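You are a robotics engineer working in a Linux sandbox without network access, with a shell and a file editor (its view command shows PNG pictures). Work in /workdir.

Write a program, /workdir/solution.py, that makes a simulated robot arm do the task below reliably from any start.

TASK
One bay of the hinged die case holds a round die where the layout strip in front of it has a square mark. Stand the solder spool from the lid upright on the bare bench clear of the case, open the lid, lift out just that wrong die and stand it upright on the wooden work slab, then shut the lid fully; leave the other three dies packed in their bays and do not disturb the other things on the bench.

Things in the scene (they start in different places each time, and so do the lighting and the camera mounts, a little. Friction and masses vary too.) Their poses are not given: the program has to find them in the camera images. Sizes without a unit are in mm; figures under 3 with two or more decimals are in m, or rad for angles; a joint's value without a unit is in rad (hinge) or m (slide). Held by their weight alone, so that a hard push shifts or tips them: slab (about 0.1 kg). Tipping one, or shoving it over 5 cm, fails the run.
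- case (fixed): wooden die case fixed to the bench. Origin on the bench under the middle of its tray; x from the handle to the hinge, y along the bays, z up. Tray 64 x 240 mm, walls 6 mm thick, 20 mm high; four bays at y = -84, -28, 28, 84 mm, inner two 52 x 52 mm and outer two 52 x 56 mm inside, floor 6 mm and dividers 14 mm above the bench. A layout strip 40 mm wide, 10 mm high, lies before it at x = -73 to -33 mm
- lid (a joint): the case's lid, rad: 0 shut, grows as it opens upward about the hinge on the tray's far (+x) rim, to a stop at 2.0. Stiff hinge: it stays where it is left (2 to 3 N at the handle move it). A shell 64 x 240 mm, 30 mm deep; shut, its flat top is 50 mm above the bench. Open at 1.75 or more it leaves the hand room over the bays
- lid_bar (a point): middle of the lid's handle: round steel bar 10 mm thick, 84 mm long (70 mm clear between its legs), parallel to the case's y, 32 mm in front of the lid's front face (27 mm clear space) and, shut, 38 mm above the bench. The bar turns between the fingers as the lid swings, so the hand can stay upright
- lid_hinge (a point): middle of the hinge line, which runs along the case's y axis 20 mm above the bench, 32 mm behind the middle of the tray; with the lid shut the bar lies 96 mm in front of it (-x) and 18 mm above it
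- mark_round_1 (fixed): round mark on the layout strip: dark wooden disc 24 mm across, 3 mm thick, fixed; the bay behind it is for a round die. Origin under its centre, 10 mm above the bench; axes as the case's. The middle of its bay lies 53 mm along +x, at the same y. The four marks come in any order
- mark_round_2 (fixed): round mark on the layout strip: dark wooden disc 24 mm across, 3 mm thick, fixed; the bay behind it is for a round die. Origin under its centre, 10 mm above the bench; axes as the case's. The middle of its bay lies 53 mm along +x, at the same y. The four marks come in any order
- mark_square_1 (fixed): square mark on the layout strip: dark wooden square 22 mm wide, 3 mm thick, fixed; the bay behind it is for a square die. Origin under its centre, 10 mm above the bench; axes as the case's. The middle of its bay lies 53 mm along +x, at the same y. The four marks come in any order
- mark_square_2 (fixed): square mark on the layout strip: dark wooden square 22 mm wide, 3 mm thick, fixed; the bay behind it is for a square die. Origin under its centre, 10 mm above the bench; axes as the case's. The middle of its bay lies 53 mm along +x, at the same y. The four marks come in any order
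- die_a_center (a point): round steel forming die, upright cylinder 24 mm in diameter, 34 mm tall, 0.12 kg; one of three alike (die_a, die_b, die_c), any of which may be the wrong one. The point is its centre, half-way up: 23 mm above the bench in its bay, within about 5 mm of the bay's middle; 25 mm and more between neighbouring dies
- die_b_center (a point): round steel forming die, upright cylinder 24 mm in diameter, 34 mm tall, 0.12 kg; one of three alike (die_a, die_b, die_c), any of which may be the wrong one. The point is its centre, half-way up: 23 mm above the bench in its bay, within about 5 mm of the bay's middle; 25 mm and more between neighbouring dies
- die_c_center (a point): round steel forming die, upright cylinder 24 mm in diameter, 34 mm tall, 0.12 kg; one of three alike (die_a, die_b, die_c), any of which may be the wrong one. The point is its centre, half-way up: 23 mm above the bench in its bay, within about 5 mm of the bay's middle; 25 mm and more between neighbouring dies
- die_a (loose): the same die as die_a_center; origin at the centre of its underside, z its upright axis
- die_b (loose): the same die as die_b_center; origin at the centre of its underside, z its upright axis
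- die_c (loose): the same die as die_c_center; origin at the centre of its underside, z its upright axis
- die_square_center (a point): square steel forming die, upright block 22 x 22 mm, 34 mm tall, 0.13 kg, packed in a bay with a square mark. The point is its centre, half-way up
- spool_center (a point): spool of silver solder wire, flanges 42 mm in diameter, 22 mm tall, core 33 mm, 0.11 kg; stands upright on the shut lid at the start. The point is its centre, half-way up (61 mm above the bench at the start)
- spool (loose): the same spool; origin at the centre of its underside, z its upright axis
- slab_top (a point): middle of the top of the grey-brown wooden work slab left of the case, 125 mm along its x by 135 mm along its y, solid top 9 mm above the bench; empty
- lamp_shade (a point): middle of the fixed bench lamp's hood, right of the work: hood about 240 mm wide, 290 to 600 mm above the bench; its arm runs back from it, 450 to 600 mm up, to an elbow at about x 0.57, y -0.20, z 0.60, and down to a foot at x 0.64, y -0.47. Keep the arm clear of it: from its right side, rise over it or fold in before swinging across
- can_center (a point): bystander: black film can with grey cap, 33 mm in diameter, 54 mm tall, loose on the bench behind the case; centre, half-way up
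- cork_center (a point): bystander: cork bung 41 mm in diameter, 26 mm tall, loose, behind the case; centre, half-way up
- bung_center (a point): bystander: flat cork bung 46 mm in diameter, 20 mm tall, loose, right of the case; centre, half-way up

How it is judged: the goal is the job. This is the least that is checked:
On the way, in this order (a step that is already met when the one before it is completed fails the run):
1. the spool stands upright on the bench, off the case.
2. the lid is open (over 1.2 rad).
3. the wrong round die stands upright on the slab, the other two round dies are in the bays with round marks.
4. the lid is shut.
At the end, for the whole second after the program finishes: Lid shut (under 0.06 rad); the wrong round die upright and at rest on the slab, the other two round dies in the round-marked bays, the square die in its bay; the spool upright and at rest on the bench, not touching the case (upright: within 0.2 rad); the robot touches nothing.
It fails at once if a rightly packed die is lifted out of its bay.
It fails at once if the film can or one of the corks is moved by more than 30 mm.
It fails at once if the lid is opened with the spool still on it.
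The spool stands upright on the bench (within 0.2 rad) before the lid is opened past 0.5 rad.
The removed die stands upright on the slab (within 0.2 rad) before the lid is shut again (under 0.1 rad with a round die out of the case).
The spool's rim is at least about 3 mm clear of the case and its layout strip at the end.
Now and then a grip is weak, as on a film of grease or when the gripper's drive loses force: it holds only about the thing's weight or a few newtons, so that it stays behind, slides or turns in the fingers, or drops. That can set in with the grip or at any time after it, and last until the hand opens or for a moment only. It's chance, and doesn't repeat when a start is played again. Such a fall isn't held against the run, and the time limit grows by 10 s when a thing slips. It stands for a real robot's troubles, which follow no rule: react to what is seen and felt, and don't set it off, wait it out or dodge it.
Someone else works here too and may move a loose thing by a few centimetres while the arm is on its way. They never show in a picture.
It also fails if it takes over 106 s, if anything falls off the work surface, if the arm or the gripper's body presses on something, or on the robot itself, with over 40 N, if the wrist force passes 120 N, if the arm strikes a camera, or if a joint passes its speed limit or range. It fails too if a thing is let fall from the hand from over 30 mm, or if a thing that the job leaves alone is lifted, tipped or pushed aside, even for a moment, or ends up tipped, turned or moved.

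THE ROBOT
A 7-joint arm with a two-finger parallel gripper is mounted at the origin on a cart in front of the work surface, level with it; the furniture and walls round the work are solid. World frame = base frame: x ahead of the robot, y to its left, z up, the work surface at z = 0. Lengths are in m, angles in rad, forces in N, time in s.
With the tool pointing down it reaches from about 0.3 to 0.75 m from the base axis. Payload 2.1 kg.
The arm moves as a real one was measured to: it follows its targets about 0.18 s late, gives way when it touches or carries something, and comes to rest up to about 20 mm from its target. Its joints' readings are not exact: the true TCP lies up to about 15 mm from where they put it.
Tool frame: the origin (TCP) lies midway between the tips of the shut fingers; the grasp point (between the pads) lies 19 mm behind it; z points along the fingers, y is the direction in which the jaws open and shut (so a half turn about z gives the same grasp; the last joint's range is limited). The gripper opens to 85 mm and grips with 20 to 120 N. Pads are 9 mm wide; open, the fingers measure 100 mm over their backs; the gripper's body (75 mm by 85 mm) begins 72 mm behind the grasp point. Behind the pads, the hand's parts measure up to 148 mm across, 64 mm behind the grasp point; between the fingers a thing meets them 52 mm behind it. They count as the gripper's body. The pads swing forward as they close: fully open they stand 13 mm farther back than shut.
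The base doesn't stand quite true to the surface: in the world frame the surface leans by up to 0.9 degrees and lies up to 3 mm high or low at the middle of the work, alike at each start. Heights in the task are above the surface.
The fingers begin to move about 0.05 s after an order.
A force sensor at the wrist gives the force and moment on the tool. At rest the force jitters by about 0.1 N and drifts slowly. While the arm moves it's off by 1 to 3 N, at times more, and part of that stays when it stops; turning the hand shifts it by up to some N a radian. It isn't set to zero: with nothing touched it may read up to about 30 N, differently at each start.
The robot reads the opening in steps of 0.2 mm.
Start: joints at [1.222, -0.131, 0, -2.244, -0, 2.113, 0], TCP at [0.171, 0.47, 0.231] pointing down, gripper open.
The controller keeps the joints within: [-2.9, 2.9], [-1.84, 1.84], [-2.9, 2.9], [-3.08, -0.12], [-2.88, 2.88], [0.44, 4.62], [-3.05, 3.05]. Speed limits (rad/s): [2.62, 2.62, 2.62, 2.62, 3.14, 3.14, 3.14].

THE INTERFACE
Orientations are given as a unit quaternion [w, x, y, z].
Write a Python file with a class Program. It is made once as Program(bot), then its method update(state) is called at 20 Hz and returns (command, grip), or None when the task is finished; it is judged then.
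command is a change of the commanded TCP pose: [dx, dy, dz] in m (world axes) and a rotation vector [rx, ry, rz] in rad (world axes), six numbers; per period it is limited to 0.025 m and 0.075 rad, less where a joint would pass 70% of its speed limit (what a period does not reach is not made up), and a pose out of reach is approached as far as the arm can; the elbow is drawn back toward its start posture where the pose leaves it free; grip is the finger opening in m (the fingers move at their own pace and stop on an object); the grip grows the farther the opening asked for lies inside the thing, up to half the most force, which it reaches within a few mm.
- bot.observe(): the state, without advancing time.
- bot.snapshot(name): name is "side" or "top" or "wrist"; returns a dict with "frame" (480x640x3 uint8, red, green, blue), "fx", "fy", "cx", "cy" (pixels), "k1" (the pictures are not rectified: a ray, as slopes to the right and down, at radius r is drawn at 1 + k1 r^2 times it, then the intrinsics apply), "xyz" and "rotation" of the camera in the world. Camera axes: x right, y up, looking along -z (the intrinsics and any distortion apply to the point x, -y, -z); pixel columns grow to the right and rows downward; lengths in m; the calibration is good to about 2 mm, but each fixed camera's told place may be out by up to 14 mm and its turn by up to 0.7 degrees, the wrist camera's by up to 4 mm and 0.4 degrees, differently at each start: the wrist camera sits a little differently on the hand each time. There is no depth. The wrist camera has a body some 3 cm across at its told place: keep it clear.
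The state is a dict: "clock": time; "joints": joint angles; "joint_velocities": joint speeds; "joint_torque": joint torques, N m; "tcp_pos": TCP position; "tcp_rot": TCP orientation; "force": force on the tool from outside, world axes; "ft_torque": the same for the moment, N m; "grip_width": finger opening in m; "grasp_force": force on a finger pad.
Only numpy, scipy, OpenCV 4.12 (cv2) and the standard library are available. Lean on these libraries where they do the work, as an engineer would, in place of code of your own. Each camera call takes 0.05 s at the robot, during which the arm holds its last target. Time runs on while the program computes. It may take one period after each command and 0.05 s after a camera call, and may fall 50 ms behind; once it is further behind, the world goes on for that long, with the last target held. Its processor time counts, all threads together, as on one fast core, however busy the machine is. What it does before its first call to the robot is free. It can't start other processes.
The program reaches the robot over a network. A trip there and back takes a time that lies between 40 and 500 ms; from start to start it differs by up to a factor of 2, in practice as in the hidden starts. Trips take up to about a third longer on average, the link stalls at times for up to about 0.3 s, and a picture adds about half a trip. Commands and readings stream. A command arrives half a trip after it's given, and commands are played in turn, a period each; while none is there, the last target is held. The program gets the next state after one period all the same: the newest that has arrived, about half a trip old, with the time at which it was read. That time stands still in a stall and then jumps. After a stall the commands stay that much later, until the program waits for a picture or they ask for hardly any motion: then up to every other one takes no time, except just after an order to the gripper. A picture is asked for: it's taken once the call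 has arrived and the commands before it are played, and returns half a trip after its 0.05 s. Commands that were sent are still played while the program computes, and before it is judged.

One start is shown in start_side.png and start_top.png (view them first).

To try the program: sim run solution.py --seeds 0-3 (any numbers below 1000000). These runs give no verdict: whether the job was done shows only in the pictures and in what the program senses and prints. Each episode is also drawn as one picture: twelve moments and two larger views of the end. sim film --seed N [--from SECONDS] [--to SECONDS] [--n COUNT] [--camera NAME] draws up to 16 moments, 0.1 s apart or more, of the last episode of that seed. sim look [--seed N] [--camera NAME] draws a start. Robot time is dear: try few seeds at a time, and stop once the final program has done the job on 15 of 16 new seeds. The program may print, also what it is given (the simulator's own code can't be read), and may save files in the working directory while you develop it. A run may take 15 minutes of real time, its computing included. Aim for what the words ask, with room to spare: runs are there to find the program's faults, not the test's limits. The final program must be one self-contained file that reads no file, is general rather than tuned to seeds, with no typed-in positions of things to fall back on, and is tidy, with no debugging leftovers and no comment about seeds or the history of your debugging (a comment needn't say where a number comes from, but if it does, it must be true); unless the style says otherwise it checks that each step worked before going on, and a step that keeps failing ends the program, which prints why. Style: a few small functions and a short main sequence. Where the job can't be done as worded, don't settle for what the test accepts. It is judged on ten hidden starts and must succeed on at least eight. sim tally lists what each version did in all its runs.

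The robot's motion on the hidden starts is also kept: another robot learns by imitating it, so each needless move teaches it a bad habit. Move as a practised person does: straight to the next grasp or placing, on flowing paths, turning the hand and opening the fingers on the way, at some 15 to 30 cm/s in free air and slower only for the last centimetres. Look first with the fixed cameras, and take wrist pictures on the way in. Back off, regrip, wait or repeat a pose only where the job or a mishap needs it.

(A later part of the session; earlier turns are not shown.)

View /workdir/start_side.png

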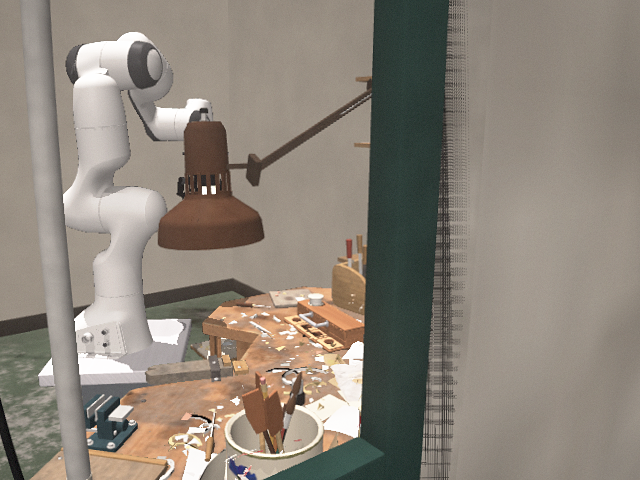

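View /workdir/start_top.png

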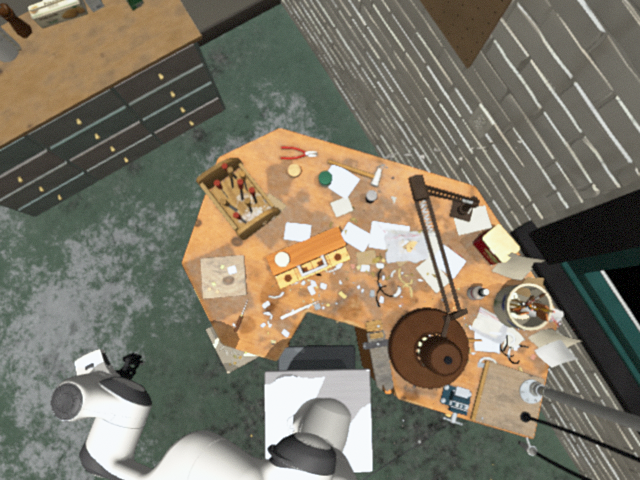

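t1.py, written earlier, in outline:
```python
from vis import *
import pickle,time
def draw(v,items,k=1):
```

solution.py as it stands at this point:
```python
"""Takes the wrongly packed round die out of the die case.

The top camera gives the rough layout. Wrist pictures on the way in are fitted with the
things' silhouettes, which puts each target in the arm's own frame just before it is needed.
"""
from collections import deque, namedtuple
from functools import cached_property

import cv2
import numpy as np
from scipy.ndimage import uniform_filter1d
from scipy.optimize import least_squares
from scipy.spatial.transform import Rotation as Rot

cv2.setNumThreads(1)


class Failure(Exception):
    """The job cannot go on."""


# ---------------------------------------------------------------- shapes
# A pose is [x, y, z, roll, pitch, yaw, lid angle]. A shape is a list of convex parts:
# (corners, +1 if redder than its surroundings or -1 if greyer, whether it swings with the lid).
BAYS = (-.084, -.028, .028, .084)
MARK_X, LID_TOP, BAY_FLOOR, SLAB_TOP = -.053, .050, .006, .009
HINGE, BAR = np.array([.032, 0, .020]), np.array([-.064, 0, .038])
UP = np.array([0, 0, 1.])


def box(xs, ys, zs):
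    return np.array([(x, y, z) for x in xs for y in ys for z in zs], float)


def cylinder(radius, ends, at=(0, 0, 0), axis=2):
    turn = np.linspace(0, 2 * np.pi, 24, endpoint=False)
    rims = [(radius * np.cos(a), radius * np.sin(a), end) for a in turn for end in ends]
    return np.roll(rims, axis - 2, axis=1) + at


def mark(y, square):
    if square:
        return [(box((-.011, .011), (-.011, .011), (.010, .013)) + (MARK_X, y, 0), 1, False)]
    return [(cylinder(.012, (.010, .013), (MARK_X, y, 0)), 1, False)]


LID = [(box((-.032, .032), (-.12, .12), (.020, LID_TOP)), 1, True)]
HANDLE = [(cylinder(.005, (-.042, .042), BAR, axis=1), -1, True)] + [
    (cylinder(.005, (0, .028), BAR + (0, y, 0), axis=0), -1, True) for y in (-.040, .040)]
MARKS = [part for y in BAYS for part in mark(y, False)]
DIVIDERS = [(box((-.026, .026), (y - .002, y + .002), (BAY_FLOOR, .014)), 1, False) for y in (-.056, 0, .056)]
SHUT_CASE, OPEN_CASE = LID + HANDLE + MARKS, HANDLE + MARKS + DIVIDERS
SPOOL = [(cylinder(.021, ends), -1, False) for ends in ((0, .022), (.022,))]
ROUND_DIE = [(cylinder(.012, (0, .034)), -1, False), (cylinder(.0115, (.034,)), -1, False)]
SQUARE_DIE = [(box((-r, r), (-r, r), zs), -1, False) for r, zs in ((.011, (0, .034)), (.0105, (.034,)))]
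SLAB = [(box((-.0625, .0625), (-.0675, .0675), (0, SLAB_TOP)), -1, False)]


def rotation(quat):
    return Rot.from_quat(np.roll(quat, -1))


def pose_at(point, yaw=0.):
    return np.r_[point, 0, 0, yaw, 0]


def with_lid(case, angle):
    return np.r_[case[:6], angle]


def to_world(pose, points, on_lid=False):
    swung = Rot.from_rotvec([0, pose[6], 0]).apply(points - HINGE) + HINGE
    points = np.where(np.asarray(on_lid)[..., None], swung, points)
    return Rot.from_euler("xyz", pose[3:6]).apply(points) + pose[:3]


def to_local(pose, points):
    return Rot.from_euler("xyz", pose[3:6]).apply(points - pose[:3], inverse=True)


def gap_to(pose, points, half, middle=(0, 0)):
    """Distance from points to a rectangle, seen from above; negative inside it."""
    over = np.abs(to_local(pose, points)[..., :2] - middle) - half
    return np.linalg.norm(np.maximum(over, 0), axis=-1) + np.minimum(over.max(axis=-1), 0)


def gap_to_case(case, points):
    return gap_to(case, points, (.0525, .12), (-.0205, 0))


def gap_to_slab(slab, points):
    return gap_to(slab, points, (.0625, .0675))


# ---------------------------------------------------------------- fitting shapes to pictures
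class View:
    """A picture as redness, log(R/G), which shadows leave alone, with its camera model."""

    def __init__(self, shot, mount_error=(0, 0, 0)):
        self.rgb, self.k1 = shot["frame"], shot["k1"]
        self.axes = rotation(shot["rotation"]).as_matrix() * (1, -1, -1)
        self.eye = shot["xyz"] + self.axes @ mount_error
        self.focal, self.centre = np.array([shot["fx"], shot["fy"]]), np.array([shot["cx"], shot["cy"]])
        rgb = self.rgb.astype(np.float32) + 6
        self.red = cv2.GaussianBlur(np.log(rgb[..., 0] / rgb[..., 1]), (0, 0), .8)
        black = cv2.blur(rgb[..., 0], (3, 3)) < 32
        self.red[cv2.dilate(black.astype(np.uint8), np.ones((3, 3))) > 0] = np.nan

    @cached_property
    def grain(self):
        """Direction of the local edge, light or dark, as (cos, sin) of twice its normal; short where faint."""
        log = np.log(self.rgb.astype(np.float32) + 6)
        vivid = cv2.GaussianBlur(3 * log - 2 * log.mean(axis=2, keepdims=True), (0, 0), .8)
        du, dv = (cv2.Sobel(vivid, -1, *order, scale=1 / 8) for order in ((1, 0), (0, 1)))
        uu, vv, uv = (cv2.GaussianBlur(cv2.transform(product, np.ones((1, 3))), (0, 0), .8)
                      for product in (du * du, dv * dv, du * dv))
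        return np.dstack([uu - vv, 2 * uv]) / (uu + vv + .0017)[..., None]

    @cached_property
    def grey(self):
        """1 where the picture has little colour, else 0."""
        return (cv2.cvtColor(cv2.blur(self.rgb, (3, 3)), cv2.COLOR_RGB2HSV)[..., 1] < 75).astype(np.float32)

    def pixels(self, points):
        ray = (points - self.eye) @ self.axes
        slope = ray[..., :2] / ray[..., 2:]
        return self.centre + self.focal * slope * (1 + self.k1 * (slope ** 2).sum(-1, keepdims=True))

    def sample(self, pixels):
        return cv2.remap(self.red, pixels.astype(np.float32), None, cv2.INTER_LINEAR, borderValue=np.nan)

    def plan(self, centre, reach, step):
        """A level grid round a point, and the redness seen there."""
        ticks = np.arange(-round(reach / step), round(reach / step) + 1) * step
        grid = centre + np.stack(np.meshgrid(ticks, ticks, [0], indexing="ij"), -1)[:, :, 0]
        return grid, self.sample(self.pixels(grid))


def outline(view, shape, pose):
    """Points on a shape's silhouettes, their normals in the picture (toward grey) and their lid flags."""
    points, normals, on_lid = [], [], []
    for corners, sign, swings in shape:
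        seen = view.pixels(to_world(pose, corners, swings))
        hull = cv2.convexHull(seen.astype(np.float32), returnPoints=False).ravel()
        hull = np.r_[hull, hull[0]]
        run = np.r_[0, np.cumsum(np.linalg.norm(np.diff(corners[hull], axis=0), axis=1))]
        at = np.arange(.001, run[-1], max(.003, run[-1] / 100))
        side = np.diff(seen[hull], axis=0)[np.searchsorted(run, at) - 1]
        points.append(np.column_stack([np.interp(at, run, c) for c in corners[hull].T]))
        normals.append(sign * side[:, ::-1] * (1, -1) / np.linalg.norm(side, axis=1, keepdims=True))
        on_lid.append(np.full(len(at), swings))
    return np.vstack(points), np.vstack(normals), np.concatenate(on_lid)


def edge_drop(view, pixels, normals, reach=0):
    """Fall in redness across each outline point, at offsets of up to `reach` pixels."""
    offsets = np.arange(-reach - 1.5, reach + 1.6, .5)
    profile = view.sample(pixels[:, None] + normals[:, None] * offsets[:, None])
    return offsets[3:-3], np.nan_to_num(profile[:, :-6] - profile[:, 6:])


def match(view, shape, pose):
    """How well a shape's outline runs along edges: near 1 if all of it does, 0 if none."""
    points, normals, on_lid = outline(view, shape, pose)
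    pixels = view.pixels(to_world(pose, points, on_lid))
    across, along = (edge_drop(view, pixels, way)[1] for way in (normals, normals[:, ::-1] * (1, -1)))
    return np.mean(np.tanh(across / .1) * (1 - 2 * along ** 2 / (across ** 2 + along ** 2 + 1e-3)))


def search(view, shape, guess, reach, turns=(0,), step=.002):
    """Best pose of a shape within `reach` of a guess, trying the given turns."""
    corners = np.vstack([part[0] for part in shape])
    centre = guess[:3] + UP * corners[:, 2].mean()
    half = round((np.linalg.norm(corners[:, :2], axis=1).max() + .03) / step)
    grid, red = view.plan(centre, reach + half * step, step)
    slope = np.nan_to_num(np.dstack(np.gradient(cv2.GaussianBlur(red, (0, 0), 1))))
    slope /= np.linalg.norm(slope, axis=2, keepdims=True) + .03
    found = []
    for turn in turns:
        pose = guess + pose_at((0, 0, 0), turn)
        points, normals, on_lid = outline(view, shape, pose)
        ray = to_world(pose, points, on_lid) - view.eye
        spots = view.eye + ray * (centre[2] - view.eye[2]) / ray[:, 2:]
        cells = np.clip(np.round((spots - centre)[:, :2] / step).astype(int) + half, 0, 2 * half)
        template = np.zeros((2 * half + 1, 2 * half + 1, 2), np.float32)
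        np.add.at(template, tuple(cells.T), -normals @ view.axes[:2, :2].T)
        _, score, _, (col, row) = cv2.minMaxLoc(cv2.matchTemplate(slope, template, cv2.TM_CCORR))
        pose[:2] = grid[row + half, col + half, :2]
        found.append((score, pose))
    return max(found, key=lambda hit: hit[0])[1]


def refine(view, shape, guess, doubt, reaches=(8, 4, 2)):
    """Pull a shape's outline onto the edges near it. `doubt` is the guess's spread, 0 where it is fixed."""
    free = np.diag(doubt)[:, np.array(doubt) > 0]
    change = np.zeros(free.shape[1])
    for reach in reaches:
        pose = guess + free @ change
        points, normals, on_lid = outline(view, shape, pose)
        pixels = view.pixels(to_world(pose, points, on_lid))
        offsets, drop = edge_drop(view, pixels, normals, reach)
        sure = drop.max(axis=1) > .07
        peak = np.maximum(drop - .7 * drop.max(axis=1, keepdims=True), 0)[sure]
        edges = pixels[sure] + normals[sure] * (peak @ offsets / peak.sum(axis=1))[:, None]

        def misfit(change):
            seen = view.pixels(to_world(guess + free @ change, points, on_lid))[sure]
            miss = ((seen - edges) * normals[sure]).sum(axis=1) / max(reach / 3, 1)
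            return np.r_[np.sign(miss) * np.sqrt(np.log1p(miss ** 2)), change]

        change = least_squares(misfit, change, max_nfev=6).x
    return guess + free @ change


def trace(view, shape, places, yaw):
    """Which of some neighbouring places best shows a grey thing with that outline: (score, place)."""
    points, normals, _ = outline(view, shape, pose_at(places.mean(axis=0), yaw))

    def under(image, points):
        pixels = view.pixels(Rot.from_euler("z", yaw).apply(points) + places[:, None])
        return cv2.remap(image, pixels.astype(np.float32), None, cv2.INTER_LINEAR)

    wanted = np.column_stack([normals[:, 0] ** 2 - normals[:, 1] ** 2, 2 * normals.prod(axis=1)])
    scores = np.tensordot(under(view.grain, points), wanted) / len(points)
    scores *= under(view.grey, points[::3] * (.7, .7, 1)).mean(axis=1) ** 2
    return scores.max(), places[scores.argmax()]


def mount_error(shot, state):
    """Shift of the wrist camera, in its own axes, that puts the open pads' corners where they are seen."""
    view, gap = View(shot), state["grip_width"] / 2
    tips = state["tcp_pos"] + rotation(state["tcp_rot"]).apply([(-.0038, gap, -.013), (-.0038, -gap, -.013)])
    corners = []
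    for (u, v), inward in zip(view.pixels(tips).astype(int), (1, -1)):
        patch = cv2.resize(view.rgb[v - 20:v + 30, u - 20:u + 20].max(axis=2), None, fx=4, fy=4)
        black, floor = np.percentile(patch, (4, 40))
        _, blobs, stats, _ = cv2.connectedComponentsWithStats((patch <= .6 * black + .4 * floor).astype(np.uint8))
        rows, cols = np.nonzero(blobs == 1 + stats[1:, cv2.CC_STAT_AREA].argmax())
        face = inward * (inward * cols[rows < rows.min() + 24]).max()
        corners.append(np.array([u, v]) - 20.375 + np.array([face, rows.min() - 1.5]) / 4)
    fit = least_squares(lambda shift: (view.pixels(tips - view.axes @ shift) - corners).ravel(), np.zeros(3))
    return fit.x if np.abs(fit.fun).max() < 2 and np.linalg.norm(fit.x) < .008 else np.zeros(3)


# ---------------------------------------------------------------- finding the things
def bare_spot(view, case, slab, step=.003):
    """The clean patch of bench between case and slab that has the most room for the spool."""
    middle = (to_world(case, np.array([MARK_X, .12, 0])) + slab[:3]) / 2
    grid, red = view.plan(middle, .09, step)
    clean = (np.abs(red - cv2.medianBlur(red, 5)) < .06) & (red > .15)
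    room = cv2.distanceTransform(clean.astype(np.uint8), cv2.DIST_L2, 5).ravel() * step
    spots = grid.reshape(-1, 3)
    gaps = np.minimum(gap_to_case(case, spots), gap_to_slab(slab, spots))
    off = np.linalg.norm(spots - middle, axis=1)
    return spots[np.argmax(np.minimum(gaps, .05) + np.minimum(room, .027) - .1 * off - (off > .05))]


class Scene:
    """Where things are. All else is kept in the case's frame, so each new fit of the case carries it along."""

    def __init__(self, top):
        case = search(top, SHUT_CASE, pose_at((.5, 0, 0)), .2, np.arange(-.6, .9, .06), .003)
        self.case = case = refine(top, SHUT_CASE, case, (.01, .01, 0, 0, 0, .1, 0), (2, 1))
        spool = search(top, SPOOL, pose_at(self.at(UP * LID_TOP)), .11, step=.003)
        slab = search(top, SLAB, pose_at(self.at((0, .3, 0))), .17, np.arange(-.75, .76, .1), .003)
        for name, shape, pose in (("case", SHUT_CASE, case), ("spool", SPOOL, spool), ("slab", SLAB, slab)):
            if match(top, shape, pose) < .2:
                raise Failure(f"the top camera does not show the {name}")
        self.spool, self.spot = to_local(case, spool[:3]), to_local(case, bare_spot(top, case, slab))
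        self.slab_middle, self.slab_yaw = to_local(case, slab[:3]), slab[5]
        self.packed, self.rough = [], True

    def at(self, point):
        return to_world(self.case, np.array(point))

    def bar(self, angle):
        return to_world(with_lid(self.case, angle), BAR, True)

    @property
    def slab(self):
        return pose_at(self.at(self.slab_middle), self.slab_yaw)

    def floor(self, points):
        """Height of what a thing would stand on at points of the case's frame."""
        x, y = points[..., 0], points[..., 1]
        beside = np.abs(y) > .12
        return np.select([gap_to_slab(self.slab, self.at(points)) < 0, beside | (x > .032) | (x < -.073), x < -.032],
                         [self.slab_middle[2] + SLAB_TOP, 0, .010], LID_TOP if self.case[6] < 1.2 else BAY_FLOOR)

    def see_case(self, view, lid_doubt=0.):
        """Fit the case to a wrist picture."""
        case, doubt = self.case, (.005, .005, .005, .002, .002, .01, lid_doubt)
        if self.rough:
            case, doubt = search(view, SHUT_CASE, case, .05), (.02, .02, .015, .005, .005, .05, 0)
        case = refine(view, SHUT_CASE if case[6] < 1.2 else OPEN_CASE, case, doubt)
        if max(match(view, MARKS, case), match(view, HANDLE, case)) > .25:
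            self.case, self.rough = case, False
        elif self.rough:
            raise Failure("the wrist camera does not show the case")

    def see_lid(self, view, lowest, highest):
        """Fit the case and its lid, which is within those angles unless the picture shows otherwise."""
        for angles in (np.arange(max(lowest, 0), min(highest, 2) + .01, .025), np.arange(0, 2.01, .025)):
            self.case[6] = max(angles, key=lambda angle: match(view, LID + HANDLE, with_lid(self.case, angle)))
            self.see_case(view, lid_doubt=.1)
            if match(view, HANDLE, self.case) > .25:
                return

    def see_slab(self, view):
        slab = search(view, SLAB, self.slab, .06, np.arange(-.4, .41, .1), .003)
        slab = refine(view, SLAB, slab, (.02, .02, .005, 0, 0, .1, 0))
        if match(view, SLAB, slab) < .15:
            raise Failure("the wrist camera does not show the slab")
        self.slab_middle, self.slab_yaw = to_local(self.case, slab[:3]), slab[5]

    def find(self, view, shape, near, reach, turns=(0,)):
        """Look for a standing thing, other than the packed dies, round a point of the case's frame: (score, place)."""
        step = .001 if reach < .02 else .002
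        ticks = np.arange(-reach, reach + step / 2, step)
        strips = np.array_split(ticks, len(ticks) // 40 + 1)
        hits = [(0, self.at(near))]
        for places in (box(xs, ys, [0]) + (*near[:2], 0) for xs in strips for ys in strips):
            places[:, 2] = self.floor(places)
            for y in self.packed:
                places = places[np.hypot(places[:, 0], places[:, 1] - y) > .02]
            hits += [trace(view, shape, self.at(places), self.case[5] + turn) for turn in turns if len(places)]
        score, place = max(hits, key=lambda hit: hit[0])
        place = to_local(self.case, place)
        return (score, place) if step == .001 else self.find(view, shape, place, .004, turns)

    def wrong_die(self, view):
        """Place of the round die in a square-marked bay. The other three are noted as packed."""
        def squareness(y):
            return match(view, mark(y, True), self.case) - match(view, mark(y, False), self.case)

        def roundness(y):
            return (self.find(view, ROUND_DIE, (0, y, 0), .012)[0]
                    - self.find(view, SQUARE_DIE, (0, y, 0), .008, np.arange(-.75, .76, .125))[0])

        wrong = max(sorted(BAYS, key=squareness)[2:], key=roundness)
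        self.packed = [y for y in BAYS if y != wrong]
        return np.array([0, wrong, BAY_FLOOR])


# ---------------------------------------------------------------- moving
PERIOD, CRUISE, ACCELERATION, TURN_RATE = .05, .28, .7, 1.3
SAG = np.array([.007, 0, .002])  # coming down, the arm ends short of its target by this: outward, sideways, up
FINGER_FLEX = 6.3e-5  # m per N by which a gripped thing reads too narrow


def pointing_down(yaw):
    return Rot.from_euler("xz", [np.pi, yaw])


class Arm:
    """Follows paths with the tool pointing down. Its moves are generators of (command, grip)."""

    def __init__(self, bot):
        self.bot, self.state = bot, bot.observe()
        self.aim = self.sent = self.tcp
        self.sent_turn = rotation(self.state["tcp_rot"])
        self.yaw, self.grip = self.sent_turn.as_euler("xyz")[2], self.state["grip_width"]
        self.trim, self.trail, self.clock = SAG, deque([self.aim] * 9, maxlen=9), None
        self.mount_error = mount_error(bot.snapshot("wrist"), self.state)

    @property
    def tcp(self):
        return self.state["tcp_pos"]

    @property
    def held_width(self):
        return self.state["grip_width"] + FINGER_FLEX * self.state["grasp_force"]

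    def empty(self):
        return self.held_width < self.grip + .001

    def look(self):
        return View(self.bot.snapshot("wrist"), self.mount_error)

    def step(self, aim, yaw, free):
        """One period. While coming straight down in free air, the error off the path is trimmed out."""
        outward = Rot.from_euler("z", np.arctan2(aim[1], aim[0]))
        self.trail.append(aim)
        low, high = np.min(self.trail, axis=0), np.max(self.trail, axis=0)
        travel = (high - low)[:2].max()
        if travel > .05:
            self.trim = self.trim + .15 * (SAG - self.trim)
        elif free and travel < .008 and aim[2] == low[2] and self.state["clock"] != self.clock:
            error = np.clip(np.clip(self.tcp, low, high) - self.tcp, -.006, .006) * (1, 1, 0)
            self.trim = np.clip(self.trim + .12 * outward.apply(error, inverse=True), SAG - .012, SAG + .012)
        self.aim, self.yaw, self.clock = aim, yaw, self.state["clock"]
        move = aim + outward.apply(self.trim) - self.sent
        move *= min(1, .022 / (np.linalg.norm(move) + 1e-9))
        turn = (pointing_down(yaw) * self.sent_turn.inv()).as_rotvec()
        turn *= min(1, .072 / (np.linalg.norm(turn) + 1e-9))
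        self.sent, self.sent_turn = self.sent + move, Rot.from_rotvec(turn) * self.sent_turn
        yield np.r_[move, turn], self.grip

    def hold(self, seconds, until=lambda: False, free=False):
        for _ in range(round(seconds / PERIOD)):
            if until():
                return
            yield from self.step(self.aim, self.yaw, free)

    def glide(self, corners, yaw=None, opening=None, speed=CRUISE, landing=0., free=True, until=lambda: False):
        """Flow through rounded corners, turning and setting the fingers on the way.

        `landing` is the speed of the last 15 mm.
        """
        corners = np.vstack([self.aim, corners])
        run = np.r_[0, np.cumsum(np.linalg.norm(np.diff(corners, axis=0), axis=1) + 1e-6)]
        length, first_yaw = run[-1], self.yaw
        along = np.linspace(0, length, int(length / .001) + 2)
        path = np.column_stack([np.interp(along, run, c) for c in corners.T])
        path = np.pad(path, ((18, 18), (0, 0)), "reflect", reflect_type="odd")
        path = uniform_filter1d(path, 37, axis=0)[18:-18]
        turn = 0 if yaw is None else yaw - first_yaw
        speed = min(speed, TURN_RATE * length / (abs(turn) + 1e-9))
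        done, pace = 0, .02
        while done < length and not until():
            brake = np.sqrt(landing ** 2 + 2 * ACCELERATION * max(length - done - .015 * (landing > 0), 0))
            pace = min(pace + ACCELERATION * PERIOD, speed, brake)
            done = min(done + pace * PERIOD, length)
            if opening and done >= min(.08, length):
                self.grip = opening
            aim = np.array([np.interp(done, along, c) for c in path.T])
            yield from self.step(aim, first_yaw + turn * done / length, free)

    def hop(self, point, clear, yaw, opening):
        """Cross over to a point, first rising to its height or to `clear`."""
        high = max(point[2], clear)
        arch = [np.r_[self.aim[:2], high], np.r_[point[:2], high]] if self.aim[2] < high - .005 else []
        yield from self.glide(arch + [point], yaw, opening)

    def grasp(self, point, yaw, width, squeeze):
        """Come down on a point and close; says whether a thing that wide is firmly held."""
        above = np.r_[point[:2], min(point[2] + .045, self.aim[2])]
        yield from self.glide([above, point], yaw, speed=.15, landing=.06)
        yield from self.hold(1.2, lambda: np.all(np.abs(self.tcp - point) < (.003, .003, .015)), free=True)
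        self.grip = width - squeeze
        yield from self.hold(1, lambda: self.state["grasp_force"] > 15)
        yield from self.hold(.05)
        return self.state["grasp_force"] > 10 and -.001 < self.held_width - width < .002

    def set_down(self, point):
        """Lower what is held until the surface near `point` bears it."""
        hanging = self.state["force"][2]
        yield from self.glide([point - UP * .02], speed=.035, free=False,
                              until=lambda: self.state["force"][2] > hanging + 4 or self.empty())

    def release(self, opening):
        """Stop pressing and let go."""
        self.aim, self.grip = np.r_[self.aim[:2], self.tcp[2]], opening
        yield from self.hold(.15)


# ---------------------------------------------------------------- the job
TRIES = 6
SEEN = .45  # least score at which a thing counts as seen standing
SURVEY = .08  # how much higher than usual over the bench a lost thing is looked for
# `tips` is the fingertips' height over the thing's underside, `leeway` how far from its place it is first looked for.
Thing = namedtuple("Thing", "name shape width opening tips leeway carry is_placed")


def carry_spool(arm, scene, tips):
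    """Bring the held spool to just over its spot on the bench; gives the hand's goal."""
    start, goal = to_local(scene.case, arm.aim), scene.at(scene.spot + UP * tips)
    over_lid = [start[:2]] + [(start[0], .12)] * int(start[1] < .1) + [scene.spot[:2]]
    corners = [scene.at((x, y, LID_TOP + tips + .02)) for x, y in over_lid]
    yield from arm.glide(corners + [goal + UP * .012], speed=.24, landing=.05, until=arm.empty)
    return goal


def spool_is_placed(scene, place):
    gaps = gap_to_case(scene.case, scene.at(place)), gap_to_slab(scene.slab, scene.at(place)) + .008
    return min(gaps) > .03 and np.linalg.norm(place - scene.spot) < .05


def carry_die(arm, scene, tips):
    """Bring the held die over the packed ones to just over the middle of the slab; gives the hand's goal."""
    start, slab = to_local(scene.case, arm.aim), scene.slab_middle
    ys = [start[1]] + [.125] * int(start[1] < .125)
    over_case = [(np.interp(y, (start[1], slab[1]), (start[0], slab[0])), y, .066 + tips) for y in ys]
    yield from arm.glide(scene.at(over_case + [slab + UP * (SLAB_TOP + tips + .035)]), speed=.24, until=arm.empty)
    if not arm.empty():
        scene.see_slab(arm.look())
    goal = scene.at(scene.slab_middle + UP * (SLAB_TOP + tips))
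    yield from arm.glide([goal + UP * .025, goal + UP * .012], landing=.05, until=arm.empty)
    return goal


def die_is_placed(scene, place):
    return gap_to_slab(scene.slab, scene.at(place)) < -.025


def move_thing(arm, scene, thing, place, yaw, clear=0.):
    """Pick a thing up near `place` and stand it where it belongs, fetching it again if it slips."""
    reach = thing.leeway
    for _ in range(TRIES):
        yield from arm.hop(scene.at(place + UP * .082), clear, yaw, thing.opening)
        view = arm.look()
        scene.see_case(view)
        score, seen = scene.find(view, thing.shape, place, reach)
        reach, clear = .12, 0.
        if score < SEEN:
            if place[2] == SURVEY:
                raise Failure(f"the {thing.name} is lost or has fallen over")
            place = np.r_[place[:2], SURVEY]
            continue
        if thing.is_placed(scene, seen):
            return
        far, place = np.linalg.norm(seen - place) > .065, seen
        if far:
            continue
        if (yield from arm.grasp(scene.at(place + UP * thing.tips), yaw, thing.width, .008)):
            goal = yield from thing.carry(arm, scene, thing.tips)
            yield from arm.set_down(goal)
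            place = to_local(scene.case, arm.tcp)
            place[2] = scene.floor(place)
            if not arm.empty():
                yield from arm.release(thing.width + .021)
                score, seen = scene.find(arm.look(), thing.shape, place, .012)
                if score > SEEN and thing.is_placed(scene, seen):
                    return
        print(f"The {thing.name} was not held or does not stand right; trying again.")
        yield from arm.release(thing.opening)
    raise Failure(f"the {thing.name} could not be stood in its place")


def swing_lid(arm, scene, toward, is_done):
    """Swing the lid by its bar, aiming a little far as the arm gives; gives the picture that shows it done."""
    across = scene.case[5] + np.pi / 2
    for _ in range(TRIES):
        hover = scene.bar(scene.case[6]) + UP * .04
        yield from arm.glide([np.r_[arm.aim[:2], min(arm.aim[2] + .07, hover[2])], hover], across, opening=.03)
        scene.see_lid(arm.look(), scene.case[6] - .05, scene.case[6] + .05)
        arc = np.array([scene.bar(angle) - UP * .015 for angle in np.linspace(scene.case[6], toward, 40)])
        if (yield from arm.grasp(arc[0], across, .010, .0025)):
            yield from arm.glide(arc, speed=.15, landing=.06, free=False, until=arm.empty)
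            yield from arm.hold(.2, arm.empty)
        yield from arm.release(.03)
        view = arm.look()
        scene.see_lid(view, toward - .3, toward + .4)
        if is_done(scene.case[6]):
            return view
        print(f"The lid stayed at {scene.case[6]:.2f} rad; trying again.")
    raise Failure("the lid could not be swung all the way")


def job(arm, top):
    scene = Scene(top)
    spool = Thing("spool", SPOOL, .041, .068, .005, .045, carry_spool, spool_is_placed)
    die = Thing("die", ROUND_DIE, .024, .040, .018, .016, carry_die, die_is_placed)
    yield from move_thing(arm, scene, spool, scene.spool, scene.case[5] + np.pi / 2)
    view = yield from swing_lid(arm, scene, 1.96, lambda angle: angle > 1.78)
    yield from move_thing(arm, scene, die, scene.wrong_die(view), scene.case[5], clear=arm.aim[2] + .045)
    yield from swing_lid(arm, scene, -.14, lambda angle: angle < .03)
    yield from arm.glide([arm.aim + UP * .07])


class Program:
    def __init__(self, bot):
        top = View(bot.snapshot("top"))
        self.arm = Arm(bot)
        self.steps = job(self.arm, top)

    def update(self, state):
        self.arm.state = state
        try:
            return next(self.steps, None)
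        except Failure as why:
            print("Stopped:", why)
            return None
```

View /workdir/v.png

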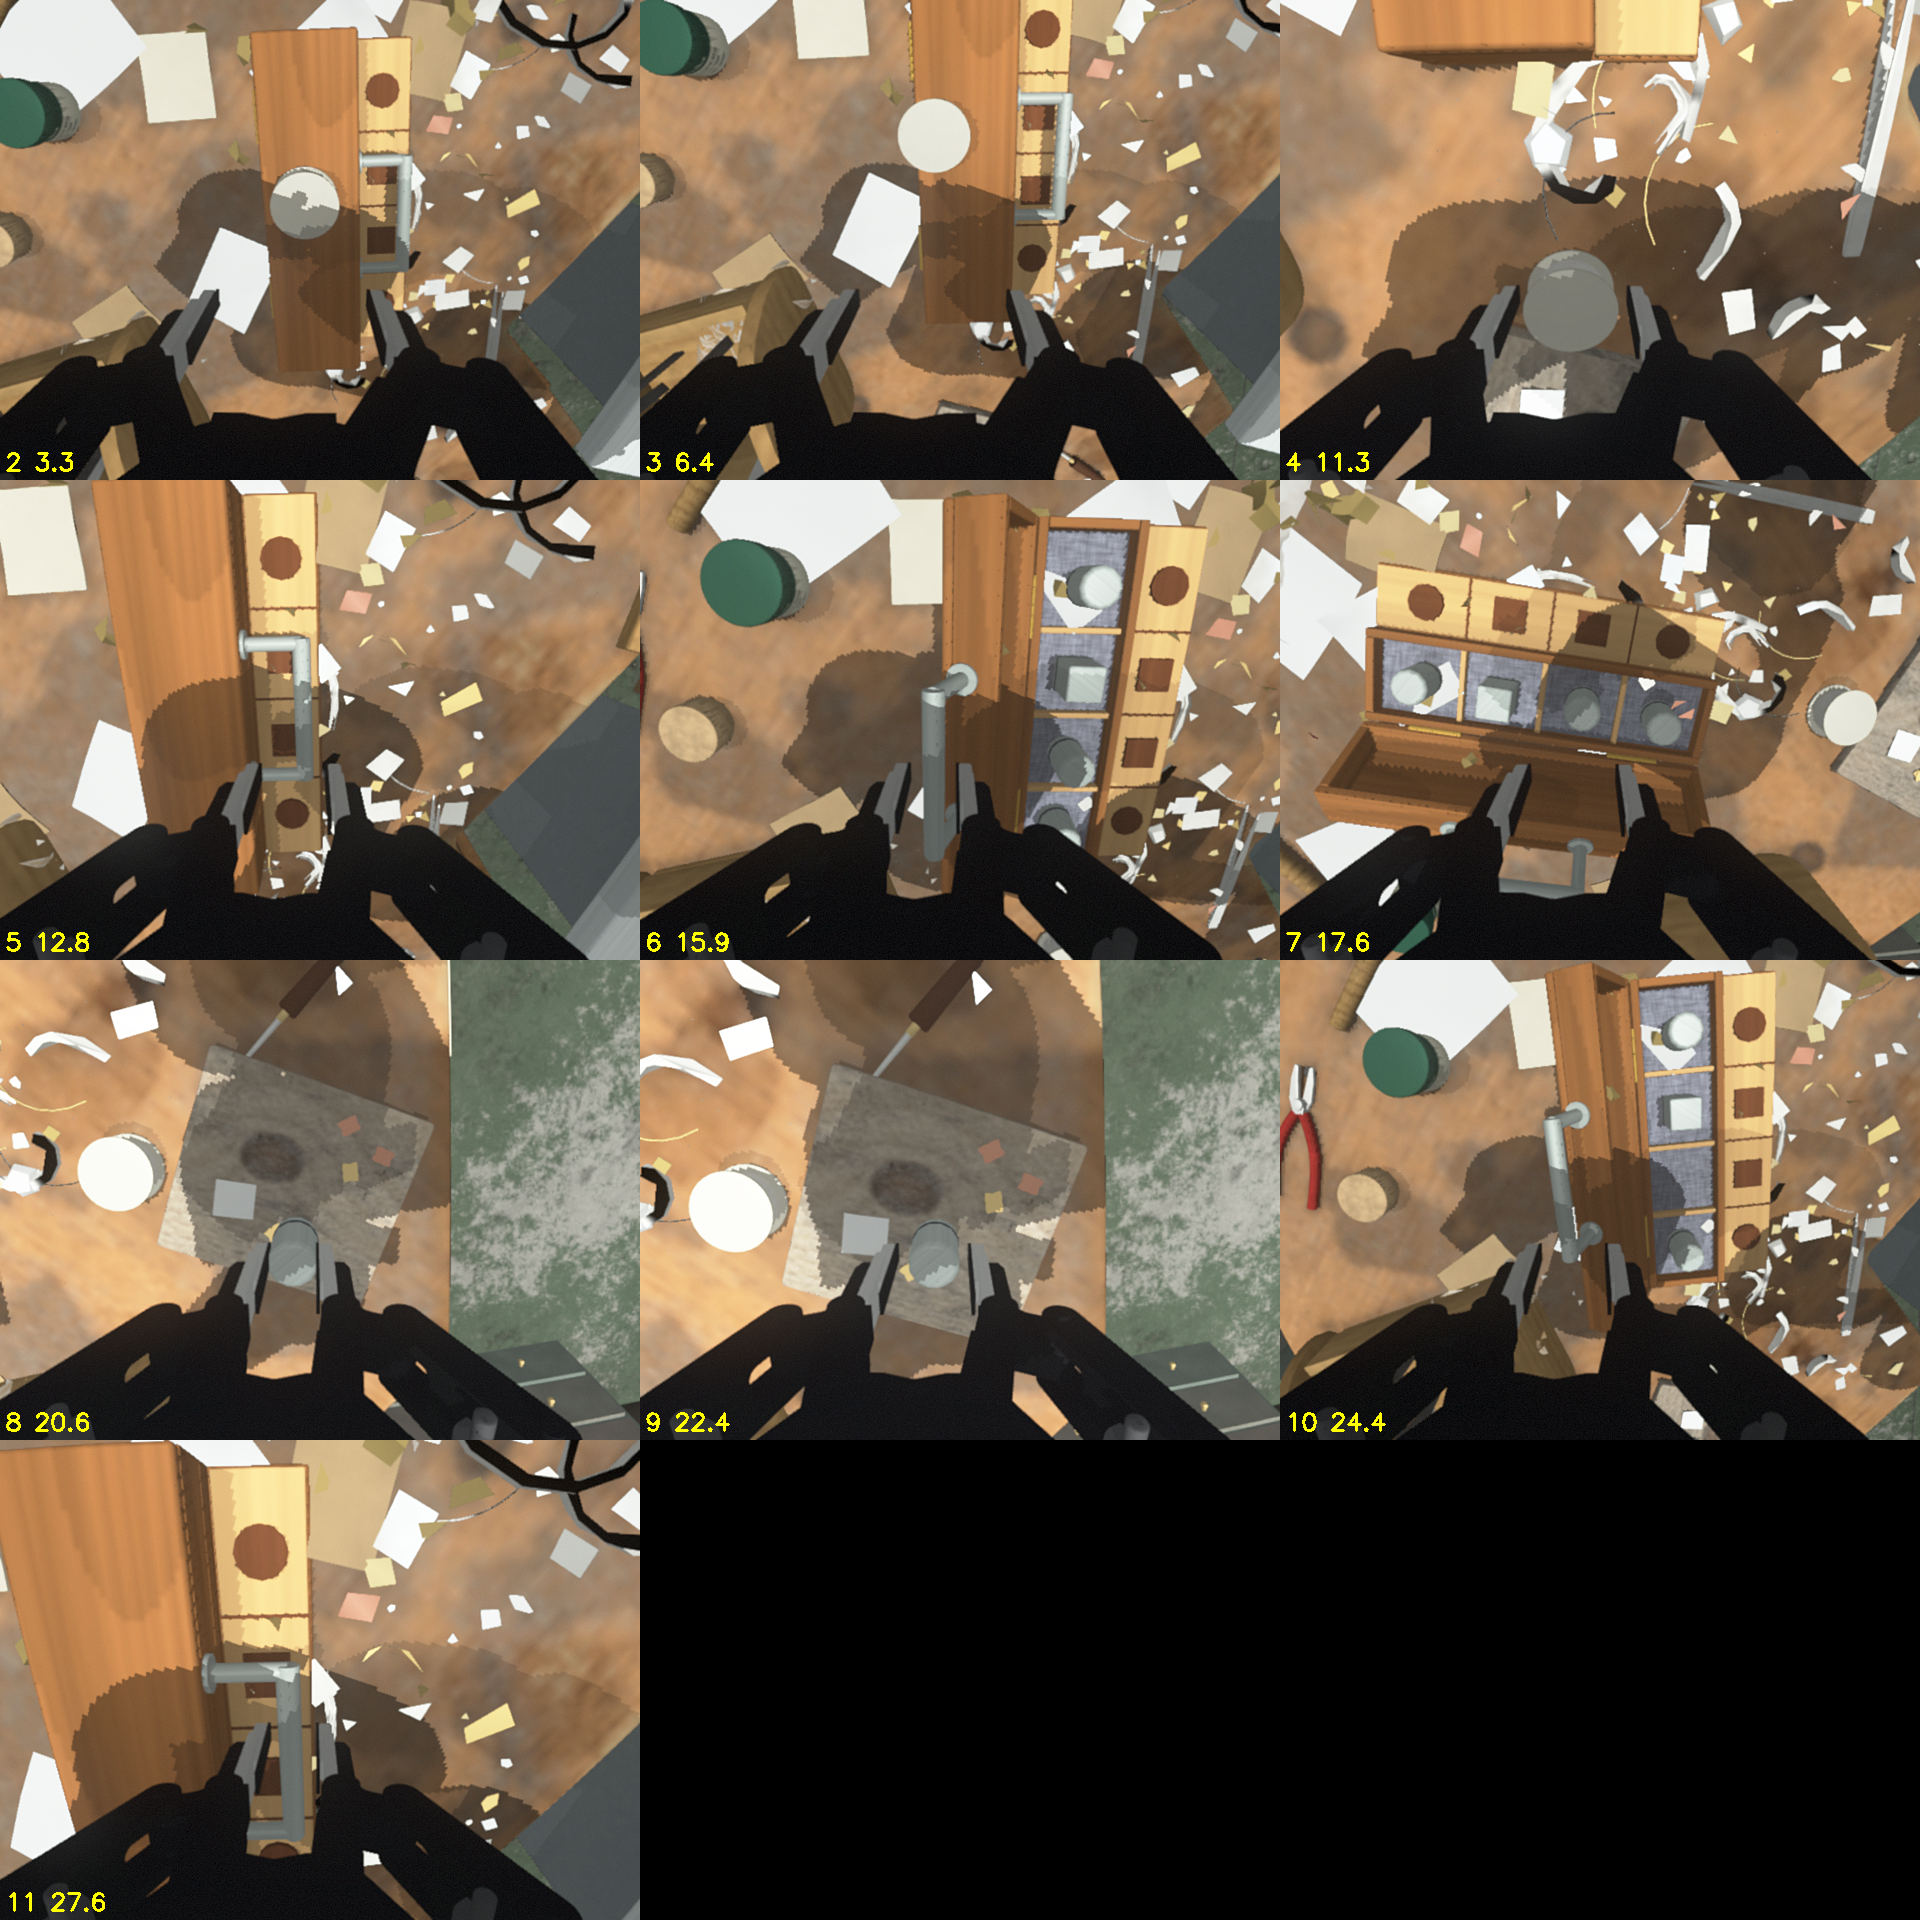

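```bash
cd /workdir; python3 - <<'E'
s=open('solution.py').read()
def rep(a,b):
    global s
    assert a in s,a
    s=s.replace(a,b)
def between(a,b,new):
    global s
    i=s.index(a);j=s.index(b,i);s=s[:i]+new+s[j:]
between('    """The clean patch','    middle =','    """A clean patch of bench between case and slab for the spool, with room for the loose slab to shift."""\n')
between("    gaps = np.minimum(gap_to_case(case, spots)","\n\nclass Scene",'''    off = np.linalg.norm(spots - middle, axis=1)
    merit = (3 * np.minimum(gap_to_case(case, spots), .04) + np.minimum(gap_to_slab(slab, spots), .068)
             + 1.5 * np.minimum(room, .024) - .1 * off)
    return spots[np.argmax(merit - (off > .05))]
''')
rep("LID_TOP + tips + .02)","LID_TOP + tips + .028)")
rep("self.trim + .12 * outward","self.trim + .1 * outward");rep("(.003, .003, .015)","(.0035, .0035, .015)")
open('solution.py','w').write(s)
E
cat > t6.py <<'E'
from solution import *
import pickle,glob
from t1 import draw
o=[]
for f in sorted(glob.glob('logs/*')):
    log,pics=pickle.load(open(f,'rb'));v=View(pics[0][1]);s=Scene(v);p=s.at(s.spot)
    print(f,p.round(3),'%.3f %.3f'%(gap_to_case(s.case,p),gap_to_slab(s.slab,p)),[round(float(x),2) for x in (match(v,SHUT_CASE,s.case),match(v,SPOOL,pose_at(s.at(s.spool))),match(v,SLAB,s.slab))])
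    o.append(draw(v,[(SPOOL,pose_at(p))],4)[850:1280,780:1170])
cv2.imwrite('v.png',np.vstack([np.hstack(o[:5]),np.hstack(o[5:10])]))
E
python3 t6.py
```

View /workdir/v.png

```text
logs/0b2b5334.pkl [0.4 0.2 0. ] 0.048 0.070 [0.56, 0.97, 0.57]
logs/0b4c25be.pkl [0.4 0.2 0. ] 0.060 0.068 [0.64, 0.97, 0.71]
logs/0b4f2541.pkl [0.4 0.2 0. ] 0.043 0.056 [0.59, 0.97, 0.69]
logs/0b5587b5.pkl [0.4 0.2 0. ] 0.091 0.069 [0.64, 0.96, 0.59]
logs/0b57fe54.pkl [0.4 0.2 0. ] 0.040 0.064 [0.62, 0.96, 0.58]
logs/0b588452.pkl [0.4 0.2 0. ] 0.090 0.068 [0.66, 0.96, 0.68]
logs/0b597dbc.pkl [0.4 0.2 0. ] 0.040 0.054 [0.66, 0.97, 0.71]
logs/0b598df8.pkl [0.4 0.2 0. ] 0.051 0.068 [0.63, 0.97, 0.68]
logs/0b5f25a7.pkl [0.4 0.2 0. ] 0.084 0.069 [0.62, 0.97, 0.46]
logs/0b6952a4.pkl [0.4 0.2 0. ] 0.060 0.069 [0.63, 0.95, 0.62]
```

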